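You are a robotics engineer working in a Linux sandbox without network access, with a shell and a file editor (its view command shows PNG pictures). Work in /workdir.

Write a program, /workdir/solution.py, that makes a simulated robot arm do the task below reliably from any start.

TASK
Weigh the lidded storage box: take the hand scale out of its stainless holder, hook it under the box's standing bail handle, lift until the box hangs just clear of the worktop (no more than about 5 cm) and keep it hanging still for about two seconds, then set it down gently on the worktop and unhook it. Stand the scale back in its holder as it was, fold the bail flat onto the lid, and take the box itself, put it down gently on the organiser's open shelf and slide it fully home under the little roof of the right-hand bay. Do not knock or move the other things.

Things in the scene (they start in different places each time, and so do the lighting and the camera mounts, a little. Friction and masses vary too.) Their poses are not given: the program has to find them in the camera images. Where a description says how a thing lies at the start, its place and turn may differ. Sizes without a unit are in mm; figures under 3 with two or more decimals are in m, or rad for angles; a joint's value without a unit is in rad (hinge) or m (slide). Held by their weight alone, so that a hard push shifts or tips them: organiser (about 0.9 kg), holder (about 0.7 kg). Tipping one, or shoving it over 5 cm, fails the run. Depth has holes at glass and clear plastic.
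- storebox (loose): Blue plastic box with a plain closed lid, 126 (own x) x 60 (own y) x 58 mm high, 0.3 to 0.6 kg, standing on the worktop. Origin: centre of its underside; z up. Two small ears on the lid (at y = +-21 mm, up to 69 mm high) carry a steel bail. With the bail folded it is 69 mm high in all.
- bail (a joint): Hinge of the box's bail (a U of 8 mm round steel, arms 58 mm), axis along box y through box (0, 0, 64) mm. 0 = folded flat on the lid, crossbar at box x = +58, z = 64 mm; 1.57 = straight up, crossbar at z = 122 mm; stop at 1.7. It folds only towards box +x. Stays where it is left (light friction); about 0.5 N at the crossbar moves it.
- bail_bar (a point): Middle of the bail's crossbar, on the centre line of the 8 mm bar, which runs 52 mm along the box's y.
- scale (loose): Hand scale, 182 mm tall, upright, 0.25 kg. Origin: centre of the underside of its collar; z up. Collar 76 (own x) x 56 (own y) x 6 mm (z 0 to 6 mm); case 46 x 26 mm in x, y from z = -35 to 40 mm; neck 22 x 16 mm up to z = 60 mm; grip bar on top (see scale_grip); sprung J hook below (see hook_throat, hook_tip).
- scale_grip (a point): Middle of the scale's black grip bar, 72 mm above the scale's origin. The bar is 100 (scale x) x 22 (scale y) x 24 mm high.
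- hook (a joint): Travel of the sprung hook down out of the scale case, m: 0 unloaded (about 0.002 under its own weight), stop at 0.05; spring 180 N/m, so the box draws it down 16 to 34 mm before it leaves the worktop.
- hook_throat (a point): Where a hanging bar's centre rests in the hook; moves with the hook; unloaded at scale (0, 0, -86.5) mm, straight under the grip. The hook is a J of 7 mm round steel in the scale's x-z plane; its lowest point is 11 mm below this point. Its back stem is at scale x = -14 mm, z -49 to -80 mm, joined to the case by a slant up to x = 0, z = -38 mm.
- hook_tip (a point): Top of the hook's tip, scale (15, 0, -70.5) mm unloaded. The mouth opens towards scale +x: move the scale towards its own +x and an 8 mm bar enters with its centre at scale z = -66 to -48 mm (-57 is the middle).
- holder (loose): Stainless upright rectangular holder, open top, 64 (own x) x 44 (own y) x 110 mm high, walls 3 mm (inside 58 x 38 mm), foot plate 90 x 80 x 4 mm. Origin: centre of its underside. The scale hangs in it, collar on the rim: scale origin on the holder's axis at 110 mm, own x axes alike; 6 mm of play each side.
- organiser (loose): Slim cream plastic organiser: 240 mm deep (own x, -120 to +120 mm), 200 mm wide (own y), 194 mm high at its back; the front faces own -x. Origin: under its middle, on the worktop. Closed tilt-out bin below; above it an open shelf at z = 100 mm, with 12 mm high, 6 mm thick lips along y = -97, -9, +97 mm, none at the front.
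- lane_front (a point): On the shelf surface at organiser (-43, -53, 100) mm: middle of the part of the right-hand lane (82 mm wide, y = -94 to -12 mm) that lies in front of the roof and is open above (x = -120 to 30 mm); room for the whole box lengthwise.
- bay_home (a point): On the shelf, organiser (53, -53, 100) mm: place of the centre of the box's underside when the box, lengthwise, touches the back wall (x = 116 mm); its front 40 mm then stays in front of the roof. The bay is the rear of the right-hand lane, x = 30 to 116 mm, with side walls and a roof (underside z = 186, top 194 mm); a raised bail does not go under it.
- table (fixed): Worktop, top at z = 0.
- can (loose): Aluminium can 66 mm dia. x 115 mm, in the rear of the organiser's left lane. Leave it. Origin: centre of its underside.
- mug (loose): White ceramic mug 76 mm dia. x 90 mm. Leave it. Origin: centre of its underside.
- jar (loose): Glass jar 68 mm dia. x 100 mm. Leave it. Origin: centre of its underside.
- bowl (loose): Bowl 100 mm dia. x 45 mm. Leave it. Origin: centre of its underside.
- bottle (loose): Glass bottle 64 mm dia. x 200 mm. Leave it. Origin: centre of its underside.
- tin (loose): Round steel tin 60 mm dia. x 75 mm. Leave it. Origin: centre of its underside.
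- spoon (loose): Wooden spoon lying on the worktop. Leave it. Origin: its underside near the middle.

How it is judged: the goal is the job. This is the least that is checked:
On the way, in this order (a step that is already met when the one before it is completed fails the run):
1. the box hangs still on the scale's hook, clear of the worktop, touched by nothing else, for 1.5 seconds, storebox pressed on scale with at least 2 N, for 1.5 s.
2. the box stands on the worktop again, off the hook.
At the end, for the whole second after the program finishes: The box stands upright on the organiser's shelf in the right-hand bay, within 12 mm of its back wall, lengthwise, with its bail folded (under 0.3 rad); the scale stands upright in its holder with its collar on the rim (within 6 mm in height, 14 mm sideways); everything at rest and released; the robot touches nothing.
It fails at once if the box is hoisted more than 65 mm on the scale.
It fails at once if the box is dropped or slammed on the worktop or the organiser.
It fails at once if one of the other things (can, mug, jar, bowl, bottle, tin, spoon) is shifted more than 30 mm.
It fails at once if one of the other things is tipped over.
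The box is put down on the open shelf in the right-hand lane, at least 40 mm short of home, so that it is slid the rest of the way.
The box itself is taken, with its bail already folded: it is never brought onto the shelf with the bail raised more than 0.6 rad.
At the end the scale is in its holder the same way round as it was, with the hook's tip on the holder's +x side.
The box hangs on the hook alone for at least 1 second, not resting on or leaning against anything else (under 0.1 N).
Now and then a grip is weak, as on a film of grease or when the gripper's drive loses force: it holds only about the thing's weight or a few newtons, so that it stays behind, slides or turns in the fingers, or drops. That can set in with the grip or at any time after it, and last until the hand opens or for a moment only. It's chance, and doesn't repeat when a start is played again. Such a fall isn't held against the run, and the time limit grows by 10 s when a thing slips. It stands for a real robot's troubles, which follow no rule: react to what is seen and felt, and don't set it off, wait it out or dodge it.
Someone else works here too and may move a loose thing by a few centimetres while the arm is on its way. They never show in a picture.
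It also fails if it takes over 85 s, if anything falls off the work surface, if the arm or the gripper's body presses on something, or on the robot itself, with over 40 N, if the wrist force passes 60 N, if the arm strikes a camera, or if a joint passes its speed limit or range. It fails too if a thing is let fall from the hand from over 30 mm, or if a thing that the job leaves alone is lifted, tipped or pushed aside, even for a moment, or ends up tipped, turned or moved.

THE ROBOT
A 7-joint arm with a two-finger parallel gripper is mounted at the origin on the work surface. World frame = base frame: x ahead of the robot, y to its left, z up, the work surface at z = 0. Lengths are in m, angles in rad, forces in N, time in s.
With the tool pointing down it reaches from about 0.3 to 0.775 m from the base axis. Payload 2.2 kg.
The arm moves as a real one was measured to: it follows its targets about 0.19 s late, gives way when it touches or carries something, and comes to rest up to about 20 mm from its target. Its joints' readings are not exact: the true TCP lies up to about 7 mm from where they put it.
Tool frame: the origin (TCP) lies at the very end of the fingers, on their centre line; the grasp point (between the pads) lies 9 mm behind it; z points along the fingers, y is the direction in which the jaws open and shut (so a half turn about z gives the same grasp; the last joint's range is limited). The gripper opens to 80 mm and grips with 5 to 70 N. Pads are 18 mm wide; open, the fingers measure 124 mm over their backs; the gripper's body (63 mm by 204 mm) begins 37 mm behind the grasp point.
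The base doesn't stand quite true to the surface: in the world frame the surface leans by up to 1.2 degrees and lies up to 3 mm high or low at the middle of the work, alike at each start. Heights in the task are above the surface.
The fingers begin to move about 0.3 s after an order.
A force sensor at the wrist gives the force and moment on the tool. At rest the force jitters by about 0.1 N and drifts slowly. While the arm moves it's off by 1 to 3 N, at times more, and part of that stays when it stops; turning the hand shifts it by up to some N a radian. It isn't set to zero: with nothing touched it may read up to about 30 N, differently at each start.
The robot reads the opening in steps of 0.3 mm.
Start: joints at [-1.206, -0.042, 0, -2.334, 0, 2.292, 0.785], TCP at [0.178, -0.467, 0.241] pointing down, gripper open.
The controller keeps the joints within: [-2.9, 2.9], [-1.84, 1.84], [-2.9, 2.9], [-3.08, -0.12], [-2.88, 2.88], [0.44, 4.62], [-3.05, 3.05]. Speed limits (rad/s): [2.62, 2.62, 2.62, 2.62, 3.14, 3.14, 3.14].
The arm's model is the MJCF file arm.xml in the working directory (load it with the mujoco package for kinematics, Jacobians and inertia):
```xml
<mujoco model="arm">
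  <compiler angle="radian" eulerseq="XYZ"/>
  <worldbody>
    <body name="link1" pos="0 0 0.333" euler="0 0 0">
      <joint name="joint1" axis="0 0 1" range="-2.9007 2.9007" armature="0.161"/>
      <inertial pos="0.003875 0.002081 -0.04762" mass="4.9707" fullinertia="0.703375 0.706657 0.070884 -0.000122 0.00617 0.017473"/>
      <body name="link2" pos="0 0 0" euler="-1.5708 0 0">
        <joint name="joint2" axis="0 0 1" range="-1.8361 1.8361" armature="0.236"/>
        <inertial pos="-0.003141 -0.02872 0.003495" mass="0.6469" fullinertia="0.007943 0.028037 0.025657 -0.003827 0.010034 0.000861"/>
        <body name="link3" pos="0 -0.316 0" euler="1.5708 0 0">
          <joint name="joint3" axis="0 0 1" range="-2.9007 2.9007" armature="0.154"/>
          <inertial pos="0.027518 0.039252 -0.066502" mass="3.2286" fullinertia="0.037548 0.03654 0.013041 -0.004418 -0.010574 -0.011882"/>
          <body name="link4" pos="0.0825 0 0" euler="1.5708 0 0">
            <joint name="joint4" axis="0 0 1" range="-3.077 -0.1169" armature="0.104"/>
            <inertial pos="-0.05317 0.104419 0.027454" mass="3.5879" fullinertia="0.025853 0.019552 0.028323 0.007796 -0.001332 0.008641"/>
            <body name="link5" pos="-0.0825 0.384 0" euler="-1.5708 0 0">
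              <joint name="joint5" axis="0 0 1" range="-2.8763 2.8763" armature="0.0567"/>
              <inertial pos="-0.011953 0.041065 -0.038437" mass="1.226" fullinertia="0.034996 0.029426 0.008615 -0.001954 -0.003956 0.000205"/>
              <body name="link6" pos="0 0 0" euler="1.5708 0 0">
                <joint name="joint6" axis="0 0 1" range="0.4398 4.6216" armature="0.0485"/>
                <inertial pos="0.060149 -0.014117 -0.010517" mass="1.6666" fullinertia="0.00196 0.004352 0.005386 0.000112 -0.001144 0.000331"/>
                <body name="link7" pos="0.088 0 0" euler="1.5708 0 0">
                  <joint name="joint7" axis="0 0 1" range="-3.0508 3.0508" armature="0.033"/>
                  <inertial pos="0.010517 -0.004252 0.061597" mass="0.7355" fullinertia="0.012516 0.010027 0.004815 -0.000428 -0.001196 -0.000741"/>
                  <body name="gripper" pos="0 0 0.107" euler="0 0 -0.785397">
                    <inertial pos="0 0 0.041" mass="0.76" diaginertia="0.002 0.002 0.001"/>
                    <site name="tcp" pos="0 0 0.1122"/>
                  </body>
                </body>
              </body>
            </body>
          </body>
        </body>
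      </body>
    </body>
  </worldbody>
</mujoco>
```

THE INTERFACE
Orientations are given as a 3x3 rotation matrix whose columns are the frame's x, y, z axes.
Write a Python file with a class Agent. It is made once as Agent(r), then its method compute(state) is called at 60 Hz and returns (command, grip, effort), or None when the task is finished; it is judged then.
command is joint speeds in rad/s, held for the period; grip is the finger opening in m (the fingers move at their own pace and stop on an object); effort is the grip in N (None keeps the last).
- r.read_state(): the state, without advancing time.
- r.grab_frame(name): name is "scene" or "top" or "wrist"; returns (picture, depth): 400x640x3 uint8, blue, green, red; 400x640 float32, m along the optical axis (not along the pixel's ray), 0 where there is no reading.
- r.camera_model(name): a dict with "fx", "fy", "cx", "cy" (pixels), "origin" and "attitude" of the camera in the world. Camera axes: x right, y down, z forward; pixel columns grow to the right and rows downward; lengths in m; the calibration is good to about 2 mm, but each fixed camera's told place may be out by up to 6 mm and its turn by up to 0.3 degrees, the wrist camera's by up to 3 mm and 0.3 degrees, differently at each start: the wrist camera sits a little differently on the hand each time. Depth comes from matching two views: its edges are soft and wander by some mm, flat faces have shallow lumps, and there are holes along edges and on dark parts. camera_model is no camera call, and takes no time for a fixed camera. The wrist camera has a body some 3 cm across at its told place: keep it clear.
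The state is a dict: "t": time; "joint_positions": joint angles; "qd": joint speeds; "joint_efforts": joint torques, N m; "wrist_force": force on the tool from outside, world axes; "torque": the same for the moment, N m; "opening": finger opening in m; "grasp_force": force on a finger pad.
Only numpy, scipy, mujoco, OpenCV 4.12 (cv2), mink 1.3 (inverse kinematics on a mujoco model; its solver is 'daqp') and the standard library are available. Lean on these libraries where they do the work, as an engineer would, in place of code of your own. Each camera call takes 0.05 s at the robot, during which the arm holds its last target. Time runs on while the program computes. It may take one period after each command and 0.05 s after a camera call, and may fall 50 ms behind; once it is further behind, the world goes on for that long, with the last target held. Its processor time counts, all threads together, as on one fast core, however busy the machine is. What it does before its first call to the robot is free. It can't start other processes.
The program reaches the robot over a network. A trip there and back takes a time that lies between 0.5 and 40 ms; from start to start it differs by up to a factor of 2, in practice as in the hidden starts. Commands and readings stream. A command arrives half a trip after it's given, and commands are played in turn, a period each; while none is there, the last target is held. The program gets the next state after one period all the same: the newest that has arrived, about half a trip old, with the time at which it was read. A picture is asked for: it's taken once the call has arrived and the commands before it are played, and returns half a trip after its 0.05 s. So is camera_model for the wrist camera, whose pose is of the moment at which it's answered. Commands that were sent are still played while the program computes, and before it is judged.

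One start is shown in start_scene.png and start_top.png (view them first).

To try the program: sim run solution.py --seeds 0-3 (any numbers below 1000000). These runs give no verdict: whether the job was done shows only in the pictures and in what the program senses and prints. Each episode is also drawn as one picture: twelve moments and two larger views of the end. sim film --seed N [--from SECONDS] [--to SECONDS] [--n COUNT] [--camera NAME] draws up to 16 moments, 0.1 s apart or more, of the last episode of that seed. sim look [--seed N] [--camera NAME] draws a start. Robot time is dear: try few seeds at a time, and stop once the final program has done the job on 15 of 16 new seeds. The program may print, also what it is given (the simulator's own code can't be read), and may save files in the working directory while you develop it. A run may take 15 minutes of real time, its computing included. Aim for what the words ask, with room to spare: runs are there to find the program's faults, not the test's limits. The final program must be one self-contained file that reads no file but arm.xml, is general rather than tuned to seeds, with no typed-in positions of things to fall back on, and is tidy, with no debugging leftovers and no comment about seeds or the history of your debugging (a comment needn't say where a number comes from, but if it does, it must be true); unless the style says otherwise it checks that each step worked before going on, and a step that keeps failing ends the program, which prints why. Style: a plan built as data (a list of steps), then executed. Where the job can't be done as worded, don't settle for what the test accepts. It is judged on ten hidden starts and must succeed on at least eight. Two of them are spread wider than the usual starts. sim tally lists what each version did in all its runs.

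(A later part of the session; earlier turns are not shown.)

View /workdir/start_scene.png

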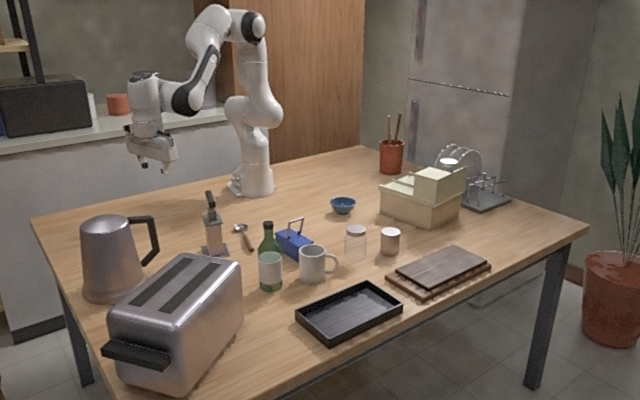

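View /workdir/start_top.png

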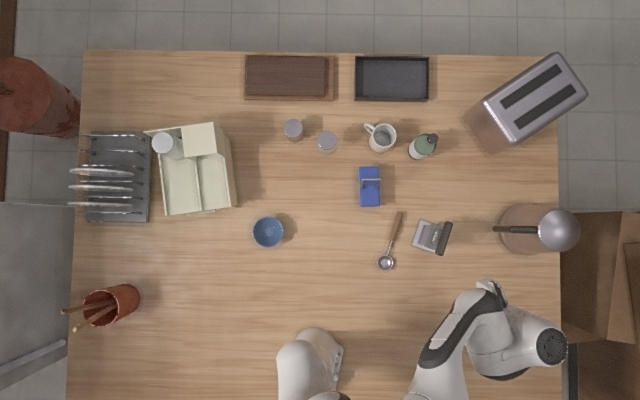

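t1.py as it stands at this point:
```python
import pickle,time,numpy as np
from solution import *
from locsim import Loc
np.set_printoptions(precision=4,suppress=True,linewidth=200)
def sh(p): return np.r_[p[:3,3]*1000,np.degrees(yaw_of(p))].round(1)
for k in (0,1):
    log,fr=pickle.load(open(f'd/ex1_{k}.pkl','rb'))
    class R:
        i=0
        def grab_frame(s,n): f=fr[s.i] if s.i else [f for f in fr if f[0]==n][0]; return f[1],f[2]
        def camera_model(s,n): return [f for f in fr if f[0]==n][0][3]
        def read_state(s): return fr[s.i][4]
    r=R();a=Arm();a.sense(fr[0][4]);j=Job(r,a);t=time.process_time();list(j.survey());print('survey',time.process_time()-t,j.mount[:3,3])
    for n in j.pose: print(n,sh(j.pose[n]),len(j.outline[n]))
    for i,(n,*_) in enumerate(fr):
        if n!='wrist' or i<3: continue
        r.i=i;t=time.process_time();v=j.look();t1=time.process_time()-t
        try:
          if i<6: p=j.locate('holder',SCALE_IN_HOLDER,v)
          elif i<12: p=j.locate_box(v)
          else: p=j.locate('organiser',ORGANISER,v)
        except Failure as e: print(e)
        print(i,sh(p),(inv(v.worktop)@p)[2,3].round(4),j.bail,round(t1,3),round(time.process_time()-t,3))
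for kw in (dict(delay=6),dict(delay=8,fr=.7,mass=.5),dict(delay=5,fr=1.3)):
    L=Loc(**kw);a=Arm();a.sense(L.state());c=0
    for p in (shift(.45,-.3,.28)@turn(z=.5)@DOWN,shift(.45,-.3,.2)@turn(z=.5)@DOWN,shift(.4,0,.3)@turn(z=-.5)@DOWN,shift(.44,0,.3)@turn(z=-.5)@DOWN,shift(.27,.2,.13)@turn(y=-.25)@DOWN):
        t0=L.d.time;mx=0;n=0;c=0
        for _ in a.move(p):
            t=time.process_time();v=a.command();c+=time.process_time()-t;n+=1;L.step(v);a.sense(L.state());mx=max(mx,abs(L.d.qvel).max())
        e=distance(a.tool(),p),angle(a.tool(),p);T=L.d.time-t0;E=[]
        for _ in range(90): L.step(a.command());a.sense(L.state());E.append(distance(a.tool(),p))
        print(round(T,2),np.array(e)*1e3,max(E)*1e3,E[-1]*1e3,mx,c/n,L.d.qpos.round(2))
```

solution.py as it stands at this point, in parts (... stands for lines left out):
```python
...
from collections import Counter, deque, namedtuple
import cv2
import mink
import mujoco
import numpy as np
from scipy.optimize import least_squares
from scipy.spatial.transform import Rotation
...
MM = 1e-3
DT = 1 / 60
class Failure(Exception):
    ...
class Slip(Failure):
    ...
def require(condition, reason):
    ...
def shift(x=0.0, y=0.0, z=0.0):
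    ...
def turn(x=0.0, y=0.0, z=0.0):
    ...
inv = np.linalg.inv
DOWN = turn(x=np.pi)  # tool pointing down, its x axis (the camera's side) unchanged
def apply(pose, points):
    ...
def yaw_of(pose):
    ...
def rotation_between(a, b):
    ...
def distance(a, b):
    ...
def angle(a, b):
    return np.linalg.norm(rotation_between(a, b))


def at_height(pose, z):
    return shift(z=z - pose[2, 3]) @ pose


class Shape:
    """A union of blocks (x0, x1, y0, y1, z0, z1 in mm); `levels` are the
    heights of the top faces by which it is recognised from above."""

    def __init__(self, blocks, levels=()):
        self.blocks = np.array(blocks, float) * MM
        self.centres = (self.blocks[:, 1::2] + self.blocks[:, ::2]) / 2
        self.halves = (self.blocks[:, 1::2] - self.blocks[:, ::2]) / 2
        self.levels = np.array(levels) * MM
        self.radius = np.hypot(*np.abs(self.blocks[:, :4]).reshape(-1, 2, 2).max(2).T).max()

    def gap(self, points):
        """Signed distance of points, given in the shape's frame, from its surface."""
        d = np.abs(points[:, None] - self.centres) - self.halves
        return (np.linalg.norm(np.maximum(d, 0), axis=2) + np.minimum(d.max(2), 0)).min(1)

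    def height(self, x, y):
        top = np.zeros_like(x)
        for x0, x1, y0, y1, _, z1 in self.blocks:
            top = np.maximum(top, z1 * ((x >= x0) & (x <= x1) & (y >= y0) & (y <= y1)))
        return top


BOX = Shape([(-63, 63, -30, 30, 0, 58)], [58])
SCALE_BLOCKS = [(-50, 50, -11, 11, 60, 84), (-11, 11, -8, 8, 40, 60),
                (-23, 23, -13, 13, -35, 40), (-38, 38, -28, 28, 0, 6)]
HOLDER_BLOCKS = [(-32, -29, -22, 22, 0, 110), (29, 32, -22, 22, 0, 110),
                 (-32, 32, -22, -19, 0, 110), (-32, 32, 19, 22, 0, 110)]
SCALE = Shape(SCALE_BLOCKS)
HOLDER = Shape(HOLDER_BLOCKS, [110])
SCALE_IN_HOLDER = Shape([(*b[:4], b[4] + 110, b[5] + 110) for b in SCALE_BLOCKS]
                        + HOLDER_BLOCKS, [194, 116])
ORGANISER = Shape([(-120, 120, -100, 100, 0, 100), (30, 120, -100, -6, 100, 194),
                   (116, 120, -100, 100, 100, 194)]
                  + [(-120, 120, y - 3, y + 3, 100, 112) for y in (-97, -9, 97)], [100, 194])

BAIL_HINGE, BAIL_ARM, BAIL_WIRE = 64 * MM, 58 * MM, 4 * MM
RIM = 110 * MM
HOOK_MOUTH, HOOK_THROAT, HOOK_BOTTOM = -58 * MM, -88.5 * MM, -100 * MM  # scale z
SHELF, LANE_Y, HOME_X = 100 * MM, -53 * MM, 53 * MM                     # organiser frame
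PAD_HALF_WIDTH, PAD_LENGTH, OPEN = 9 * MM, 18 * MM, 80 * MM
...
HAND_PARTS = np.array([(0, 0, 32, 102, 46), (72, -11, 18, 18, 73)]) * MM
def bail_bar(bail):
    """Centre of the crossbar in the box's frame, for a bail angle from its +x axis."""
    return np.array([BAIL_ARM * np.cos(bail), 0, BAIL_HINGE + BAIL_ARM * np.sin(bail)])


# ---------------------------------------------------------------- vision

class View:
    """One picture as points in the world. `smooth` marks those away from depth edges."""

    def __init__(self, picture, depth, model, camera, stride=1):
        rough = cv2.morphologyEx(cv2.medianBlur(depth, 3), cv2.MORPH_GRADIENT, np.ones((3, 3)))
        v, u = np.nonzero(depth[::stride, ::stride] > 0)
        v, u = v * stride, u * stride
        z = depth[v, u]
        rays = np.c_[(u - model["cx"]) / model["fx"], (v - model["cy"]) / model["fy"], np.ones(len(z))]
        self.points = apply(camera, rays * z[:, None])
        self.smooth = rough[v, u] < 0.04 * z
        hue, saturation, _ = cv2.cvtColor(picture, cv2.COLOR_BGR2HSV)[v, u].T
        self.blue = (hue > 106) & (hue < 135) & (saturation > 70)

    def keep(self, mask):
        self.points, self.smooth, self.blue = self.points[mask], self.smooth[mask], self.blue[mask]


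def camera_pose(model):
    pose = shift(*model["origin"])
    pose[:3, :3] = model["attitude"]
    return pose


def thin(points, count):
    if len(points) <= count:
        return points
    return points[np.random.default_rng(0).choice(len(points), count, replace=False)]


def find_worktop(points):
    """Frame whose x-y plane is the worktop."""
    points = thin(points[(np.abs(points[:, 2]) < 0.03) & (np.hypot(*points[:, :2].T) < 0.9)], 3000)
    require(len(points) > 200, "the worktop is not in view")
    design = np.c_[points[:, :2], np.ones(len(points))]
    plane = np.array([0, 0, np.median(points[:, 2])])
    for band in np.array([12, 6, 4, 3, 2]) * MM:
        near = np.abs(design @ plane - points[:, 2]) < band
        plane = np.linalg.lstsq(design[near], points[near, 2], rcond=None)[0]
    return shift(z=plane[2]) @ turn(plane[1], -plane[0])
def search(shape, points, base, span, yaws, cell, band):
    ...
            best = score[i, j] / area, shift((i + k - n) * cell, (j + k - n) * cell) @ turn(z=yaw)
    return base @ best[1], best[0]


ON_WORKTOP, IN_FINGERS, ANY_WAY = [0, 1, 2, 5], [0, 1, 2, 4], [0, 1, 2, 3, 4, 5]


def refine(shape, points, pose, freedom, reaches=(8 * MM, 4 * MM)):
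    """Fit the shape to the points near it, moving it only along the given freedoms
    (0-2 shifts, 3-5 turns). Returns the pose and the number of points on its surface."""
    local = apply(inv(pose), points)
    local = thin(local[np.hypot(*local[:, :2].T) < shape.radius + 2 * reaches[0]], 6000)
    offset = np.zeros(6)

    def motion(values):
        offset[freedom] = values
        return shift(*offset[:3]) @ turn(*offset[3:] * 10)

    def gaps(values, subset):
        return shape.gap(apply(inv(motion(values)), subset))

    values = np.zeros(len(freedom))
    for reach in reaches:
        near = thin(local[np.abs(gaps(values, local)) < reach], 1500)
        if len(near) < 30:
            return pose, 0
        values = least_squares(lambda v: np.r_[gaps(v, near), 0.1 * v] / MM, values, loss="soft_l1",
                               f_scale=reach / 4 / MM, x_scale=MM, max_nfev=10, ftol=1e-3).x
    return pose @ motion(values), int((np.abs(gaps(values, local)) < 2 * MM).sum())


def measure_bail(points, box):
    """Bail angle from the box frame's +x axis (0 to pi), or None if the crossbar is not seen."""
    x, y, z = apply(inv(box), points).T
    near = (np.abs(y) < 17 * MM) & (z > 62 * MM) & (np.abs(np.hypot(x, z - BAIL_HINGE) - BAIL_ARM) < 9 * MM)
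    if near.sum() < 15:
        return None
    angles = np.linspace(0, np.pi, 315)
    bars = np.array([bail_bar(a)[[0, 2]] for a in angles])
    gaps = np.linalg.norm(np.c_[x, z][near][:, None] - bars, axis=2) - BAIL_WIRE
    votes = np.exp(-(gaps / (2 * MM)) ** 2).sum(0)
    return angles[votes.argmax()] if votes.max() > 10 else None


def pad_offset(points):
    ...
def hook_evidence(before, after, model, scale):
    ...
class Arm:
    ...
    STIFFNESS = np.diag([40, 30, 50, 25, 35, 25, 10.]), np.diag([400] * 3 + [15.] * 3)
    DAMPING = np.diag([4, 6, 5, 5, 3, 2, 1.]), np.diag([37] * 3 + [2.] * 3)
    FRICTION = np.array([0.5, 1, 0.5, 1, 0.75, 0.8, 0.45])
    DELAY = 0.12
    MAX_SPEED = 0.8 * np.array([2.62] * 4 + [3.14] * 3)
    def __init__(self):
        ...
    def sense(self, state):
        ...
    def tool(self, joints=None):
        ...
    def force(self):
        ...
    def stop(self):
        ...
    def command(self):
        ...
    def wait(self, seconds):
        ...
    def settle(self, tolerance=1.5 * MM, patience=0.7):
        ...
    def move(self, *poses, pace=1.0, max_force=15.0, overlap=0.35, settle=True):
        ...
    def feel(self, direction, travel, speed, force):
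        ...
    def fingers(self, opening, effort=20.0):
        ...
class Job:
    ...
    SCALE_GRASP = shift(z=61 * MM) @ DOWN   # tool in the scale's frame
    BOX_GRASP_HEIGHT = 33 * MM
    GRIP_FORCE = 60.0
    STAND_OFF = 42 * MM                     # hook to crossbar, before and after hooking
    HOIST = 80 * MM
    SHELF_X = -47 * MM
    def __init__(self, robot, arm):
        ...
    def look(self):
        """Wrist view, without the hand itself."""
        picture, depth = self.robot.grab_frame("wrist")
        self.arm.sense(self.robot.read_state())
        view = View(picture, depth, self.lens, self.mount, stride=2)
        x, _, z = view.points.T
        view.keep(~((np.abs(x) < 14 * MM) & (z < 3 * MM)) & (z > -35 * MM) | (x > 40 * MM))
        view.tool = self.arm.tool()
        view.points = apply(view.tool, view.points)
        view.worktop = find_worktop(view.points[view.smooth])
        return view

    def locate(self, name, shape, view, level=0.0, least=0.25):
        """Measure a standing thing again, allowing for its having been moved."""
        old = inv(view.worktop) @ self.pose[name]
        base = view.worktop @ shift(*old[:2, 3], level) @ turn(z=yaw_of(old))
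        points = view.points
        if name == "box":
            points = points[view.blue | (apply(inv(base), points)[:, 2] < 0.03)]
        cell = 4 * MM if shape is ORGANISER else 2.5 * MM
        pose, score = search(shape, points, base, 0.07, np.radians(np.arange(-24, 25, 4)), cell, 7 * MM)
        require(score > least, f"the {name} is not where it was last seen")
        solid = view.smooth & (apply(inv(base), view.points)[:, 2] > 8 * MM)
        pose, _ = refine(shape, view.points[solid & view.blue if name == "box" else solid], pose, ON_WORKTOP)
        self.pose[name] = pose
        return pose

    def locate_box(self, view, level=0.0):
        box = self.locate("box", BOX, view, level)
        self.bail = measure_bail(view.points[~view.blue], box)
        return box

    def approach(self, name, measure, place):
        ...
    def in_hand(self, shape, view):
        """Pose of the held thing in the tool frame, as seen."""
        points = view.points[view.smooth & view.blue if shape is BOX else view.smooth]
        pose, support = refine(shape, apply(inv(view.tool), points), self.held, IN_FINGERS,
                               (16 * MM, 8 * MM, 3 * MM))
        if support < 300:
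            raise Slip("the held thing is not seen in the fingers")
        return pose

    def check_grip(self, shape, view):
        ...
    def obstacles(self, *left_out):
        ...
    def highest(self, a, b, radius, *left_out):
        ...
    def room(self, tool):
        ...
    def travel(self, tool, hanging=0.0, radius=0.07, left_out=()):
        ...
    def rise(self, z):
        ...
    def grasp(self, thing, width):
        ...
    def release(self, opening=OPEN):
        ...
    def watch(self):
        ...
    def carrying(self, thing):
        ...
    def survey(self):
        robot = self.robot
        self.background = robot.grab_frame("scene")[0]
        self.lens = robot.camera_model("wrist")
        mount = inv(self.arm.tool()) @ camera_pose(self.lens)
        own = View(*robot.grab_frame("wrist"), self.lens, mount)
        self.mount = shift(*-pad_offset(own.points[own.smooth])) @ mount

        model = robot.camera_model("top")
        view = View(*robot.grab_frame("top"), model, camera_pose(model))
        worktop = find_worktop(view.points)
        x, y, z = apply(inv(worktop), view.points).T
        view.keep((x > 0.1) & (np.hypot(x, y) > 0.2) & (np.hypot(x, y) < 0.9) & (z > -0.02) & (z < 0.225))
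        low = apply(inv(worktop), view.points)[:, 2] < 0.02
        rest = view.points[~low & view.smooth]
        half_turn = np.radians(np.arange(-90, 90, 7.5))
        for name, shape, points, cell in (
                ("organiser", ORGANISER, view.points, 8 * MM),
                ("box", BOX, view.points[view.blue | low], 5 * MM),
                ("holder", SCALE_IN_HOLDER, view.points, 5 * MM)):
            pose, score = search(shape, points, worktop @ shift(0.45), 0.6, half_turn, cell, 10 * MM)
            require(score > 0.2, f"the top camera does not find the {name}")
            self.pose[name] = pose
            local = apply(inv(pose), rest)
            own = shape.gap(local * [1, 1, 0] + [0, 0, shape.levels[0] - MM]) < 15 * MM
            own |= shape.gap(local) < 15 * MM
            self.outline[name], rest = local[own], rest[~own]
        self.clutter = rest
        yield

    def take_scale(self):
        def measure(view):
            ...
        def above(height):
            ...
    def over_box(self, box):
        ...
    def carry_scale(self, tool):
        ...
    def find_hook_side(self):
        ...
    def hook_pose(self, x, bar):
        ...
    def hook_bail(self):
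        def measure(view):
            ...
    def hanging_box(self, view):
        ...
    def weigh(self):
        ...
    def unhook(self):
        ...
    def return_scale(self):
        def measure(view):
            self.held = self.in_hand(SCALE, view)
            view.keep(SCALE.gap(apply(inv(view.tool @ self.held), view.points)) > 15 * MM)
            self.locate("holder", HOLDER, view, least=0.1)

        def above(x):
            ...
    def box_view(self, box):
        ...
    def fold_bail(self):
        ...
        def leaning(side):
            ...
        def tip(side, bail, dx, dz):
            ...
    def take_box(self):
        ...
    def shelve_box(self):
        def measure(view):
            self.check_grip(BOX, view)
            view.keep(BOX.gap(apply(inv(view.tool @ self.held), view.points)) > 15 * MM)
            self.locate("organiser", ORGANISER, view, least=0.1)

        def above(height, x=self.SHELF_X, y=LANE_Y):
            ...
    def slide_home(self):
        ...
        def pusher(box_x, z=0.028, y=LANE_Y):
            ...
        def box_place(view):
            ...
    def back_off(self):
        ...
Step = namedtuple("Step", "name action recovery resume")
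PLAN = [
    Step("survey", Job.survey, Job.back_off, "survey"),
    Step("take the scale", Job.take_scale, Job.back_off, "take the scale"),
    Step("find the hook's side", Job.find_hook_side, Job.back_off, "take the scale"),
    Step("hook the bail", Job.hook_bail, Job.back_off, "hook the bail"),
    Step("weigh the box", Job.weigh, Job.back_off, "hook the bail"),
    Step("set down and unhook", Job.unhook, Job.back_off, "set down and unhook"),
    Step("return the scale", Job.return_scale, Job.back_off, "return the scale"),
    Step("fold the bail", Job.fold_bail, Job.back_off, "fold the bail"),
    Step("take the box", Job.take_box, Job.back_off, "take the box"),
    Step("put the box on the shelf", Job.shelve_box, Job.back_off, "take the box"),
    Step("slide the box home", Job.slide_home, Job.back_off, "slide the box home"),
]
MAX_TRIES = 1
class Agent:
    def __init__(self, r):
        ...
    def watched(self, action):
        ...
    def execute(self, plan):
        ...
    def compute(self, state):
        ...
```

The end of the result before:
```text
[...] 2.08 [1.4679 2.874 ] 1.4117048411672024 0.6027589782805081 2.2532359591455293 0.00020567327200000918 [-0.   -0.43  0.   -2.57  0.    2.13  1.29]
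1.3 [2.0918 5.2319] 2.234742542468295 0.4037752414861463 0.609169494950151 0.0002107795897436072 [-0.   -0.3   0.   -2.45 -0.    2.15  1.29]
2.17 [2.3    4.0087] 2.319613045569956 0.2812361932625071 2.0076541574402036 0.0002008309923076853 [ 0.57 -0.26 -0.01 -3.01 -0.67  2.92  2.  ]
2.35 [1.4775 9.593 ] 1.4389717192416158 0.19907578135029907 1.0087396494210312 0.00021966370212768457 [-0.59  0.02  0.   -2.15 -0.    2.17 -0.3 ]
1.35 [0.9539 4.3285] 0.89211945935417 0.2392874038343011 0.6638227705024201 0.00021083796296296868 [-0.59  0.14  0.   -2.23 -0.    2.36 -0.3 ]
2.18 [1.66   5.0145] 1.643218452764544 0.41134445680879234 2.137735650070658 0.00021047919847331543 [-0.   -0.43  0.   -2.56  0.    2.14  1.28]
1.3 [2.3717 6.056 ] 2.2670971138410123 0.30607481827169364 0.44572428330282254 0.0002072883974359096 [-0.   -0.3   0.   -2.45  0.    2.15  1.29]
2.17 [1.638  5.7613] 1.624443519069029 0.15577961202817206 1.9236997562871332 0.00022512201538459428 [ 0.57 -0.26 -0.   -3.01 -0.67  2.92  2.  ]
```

```bash
cd /workdir; cat > ed.py <<'E'
import re
def sub(a,b,n=1,f='solution.py'):
    s=open(f).read(); assert s.count(a)>=1,a; assert n==0 or s.count(a)==n,(s.count(a),a); open(f,'w').write(s.replace(a,b))
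def between(a,b,new,f='solution.py'):
    s=open(f).read(); i=s.index(a); j=s.index(b,i); open(f,'w').write(s[:i]+new+s[j:])
E
cat > e1.py <<'E'
from ed import *
between('    def gap(self, points)','    def height(','''    def gap(self, points):
        """Signed distance of points, given in the shape's frame, from its surface."""
        return block_gaps(points, self.centres, self.halves).min(1)

    def rim_gap(self, points):
        """Signed distance of points from the outline of the top face at their height."""
        gaps = block_gaps(points[:, :2], self.centres[:, :2], self.halves[:, :2])
        return np.where(np.abs(points[:, 2:] - self.blocks[:, 5]) < 8 * MM, gaps, 0.05).min(1)

''')
sub('class Shape:','''def block_gaps(points, centres, halves):
    """Signed distance of each point from each axis-parallel block."""
    d = np.abs(points[:, None] - centres) - halves
    return np.linalg.norm(np.maximum(d, 0), axis=2) + np.minimum(d.max(2), 0)


class Shape:''')
between('class View:','def camera_pose','''class View:
    """One picture as a grid of points, with masks: `seen` (has depth and is not hidden),
    `smooth` (also away from depth edges) and `blue` (the box's colour)."""

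    def __init__(self, picture, depth, model, camera, stride=1):
        depth = cv2.medianBlur(depth, 3)
        rough = cv2.morphologyEx(depth, cv2.MORPH_GRADIENT, np.ones((3, 3)))[::stride, ::stride].ravel()
        v, u = np.mgrid[:depth.shape[0]:stride, :depth.shape[1]:stride]
        z, self.size = depth[v, u].ravel(), v.shape
        rays = np.c_[(u.ravel() - model["cx"]) / model["fx"], (v.ravel() - model["cy"]) / model["fy"], np.ones(len(z))]
        self.points = apply(camera, rays * z[:, None])
        self.seen = z > 0
        self.smooth = self.seen & (rough < 0.04 * z)
        self.hidden = np.zeros_like(self.seen)
        hue, saturation, _ = cv2.cvtColor(picture, cv2.COLOR_BGR2HSV)[v, u].reshape(-1, 3).T
        self.blue = (hue > 106) & (hue < 135) & (saturation > 70)

    def hide(self, mask):
        self.hidden |= mask & self.seen
        self.seen &= ~mask
        self.smooth &= ~mask

    def rims(self, base, levels, band=4 * MM):
        """Points on the edges of faces at the given heights, where nothing higher cuts them off."""
        heights = np.where(self.seen, apply(inv(base), self.points)[:, 2], -1)
        heights = np.float32(np.where(self.hidden, 1, heights)).reshape(self.size)
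        lowest, highest = cv2.erode(heights, np.ones((3, 3))), cv2.dilate(heights, np.ones((7, 7)))
        rim = np.zeros(self.size, bool)
        for level in levels:
            rim |= (heights > level - band) & (highest < level + band) & (lowest < level - band)
        return self.points[rim.ravel()]


''')
between('def refine(','def measure_bail','''def refine(shape, points, pose, freedom, reaches=(8 * MM, 4 * MM), rims=np.zeros((0, 3))):
    """Fit the shape to the surface points and rim points near it, moving it only along the given
    freedoms (0-2 shifts, 3-5 turns). Returns the pose and the number of points on its surface."""
    points, rims = apply(inv(pose), points), apply(inv(pose), rims)
    points = thin(points[np.hypot(*points[:, :2].T) < shape.radius + 2 * reaches[0]], 6000)
    offset = np.zeros(6)

    def motion(values):
        offset[freedom] = values
        return shift(*offset[:3]) @ turn(*offset[3:] * 10)

    def gaps(values, surface, rim):
        back = inv(motion(values))
        return shape.gap(apply(back, surface)), shape.rim_gap(apply(back, rim))

    values = np.zeros(len(freedom))
    for reach in reaches:
        near = [thin(subset[np.abs(gap) < reach], 800) for subset, gap in zip((points, rims), gaps(values, points, rims))]
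        if len(near[0]) < 30:
            return pose, 0
        values = least_squares(lambda v: np.concatenate([*gaps(v, *near), 0.3 * v]) / MM, values, loss="soft_l1",
                               f_scale=reach / 4 / MM, x_scale=MM, max_nfev=12, ftol=1e-4).x
    return pose @ motion(values), int((np.abs(gaps(values, points, rims)[0]) < 2 * MM).sum())


''')
sub('view.keep(~((np.abs(x) < 14 * MM) & (z < 3 * MM)) & (z > -35 * MM) | (x > 40 * MM))','view.hide((np.abs(x) < 14 * MM) & (z < 3 * MM) | (x < 40 * MM) & (z < -35 * MM))')
between('        points = view.points\n        if name == "box"','        self.pose[name] = pose\n        return pose','''        heights = apply(inv(base), view.points)[:, 2]
        own = view.blue if shape is BOX else True
        cell = 4 * MM if shape is ORGANISER else 2.5 * MM
        pose, score = search(shape, view.points[view.seen & (own | (heights < 0.03))], base, 0.07,
                             np.radians(np.arange(-24, 25, 4)), cell, 7 * MM)
        require(score > least, f"the {name} is not where it was last seen")
        pose, _ = refine(shape, view.points[view.smooth & own & (heights > 8 * MM)], pose, ON_WORKTOP,
                         rims=view.rims(base, shape.levels))
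''')
sub('view.points[~view.blue]','view.points[view.seen & ~view.blue]')
sub('find_worktop(view.points)','find_worktop(view.points[view.smooth])')
sub('''view.keep((x > 0.1) & (np.hypot(x, y) > 0.2) & (np.hypot(x, y) < 0.9) & (z > -0.02) & (z < 0.225))
        low = apply(inv(worktop), view.points)[:, 2] < 0.02
''','''view.hide((x < 0.1) | (np.hypot(x, y) < 0.2) | (np.hypot(x, y) > 0.9) | (z < -0.02) | (z > 0.225))
        low = z < 0.02
''')
sub('ORGANISER, view.points, 8','ORGANISER, view.points[view.seen], 8')
sub('view.points[view.blue | low]','view.points[view.seen & (view.blue | low)]')
sub('SCALE_IN_HOLDER, view.points, 5','SCALE_IN_HOLDER, view.points[view.seen], 5')
sub('view.keep(SCALE.gap(apply(inv(view.tool @ self.held), view.points)) > 15 * MM)','view.hide(SCALE.gap(apply(inv(view.tool @ self.held), view.points)) < 15 * MM)')
sub('view.keep(BOX.gap(apply(inv(view.tool @ self.held), view.points)) > 15 * MM)','view.hide(BOX.gap(apply(inv(view.tool @ self.held), view.points)) < 15 * MM)')
E
python3 e1.py
cat > viz.py <<'E'
from solution import *
import itertools
def sh(p): return np.r_[p[:3,3]*1000,np.degrees(yaw_of(p))].round(1)
def draw(im,cam,K,shape,pose,col=(0,0,255),z=1):
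    for b in shape.blocks:
        C=np.array(list(itertools.product(b[:2],b[2:4],b[4:])));P=apply(inv(cam)@pose,C)
        if P[:,2].min()<.01: continue
        uv=(np.c_[P[:,0]/P[:,2]*K['fx']+K['cx'],P[:,1]/P[:,2]*K['fy']+K['cy']]+.5)*z-.5
        for i in range(8):
            for k in (1,2,4):
                if i&k and (i&1): cv2.line(im,tuple(np.int32(uv[i]*8)),tuple(np.int32(uv[i-k]*8)),col,1,cv2.LINE_AA,3)
def tile(f,ims,c=3):
    ims=list(ims)
    while len(ims)%c: ims.append(ims[0]*0)
    cv2.imwrite(f,np.vstack([np.hstack(ims[i:i+c]) for i in range(0,len(ims),c)]))
E
python3 - <<'E'
s=open('/workdir/t1.py').read()
s=s[:s.index('for kw in')].replace('for k in (0,1):','from viz import *\nims=[]\nfor k in (0,1):')
s+='''        im=fr[i][1].copy();draw(im,v.tool@j.mount,j.lens,SCALE_IN_HOLDER if i<6 else BOX if i<12 else ORGANISER,p)
        if i in (3,4,6,9,11,12): ims.append(im)
tile('m.png',ims)
'''
open('/workdir/t2.py','w').write(s)
E
OMP_NUM_THREADS=1 python3 t2.py
```

View /workdir/m.png

```text
survey 0.243945254 [ 0.0719 -0.0096 -0.0919]
organiser [434. 408.   3.  15.] 5996
box [425.  -45.   -2.3  -7.5] 750
holder [ 560.  -305.    -4.7   -0. ] 529
3 [ 566.1 -323.9    4.7   -4.9] -0.0004 None 0.007 0.07
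4 [ 566.6 -322.6    3.9   -5.6] -0.0004 None 0.007 0.057
5 [ 566.6 -324.     4.1   -5.1] -0.0004 None 0.007 0.057
6 [440.5 -57.5   6.   -1. ] -0.0001 1.3706948838910882 0.007 0.047
9 [439.9 -55.8   5.2  -0.9] -0.0 1.390705028181469 0.007 0.047
10 [441.1 -57.4   5.8  -1.4] -0.0 1.390705028181469 0.007 0.047
11 [441.3 -57.1   5.8  -1.2] 0.0001 1.3806999560362785 0.008 0.051
12 [448.4 401.    8.2  14.1] -0.0002 1.3806999560362785 0.007 0.104
survey 0.24957761700000014 [ 0.0723 -0.0128 -0.0916]
organiser [586.  352.    7.2  -7.5] 6107
box [570.  -80.    3.8 -30. ] 774
holder [ 435.  -305.     1.3   22.5] 519
3 [ 437.5 -317.2    3.2   26.5] -0.0001 None 0.007 0.069
4 [ 437.4 -314.6    2.7   26.2] -0.0001 None 0.008 0.067
5 [ 437.3 -315.2    2.8   26.1] -0.0001 None 0.007 0.061
6 [576.6 -88.3   5.8 -27.2] 0.0001 1.5908064710852774 0.008 0.048
9 [575.4 -86.7   5.4 -27.4] 0.0001 1.5908064710852774 0.007 0.046
10 [576.8 -88.6   5.7 -27.1] 0.0001 1.600811543230468 0.006 0.047
11 [575.6 -89.    5.6 -27.7] 0.0001 1.5908064710852774 0.006 0.044
12 [598.1 356.6  10.9  -7.8] 0.0001 1.5908064710852774 0.006 0.081
```

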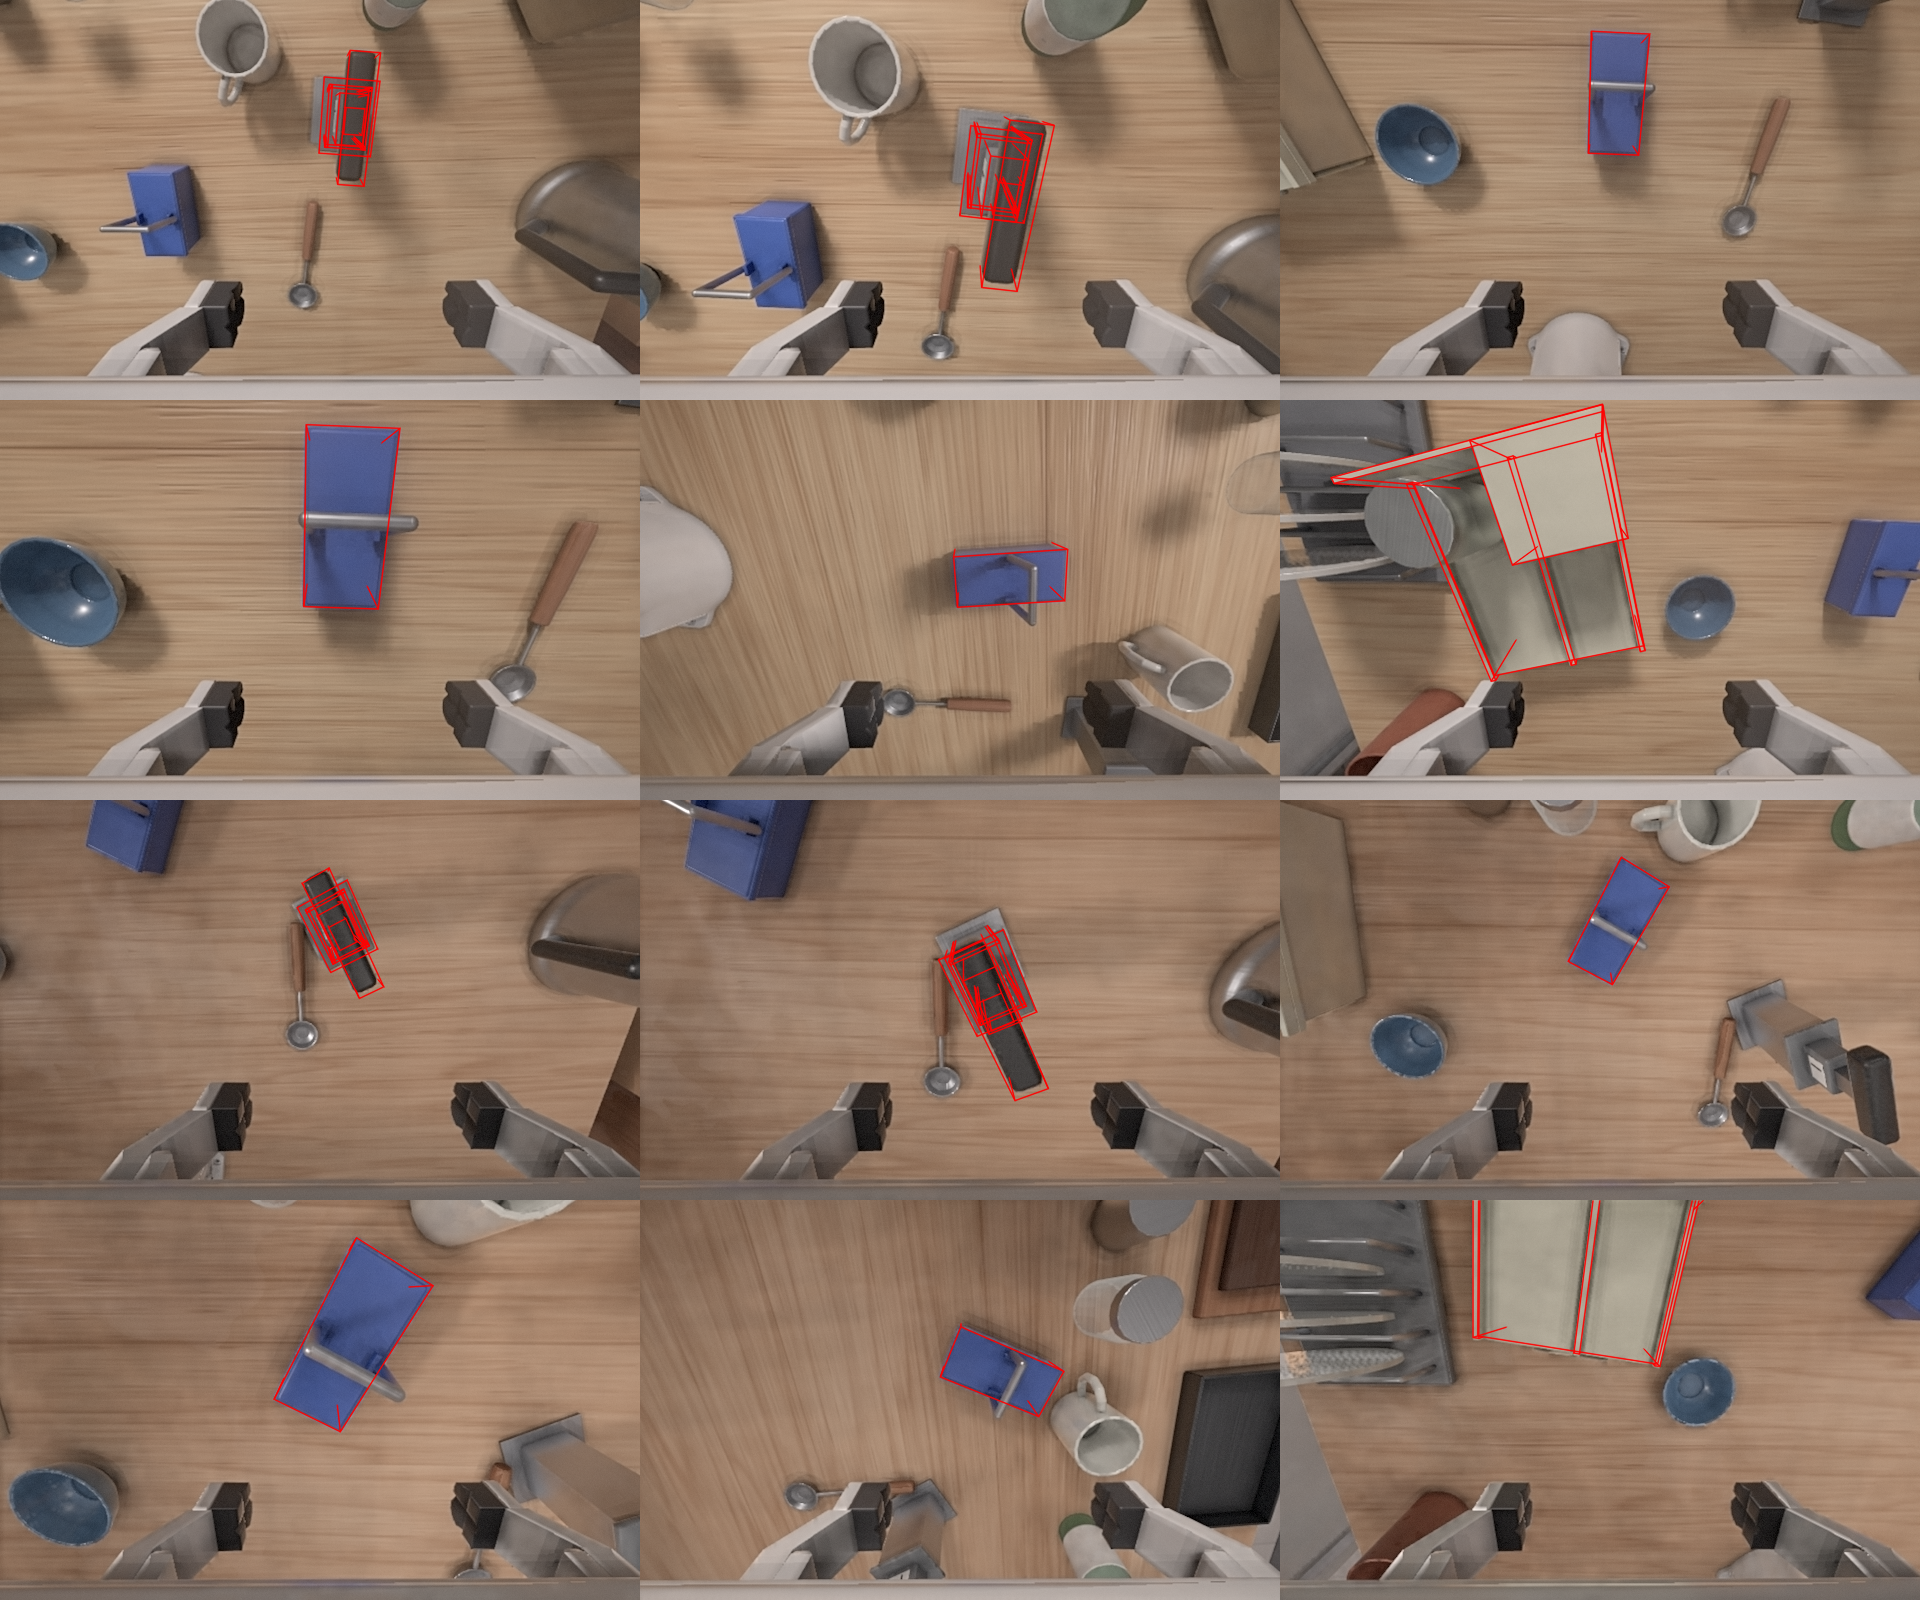

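```bash
cd /workdir; cat > e2.py <<'E'
from ed import *
sub('''    """A union of blocks (x0, x1, y0, y1, z0, z1 in mm); `levels` are the
    heights of the top faces by which it is recognised from above."""

    def __init__(self, blocks, levels=()):
''','''    """A union of blocks (x0, x1, y0, y1, z0, z1 in mm), the first with edges rounded by
    `rounding`; `levels` are the heights of the top faces by which it is known from above."""

    def __init__(self, blocks, levels=(), rounding=0):
        self.rounding = np.eye(len(blocks))[0] * rounding * MM
''')
sub('return block_gaps(points, self.centres, self.halves).min(1)','return (block_gaps(points, self.centres, self.halves - self.rounding[:, None]) - self.rounding).min(1)')
sub('Shape(SCALE_BLOCKS)','Shape(SCALE_BLOCKS, rounding=5)')
sub('[194, 116])','[194, 116], rounding=5)')
E
python3 e2.py
cat > go.sh <<'E'
cat solution.py devtail.py > dev.py; sim run dev.py --seeds $1
E
sh go.sh 1
```

```text
seed 1: ran (19.81 s, 0.69 s of it while the program computed)
  peaks (forces smoothed over 0.04 s; joint_speed as a share of its limit): {'wrist_N': 8.05, 'joint_speed': 0.5}
  printed:
      0.4 s  done: survey
      7.1 s  done: take the scale
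      9.8 s  done: find the hook's side
     15.2 s  done: hook the bail
     18.4 s  failed to weigh the box: the box does not hang clear of the worktop
    Giving up.
    d/r214066752.pkl
seed 1 drawn, picture: /workdir/pics/film_3_1.png
1 run
```

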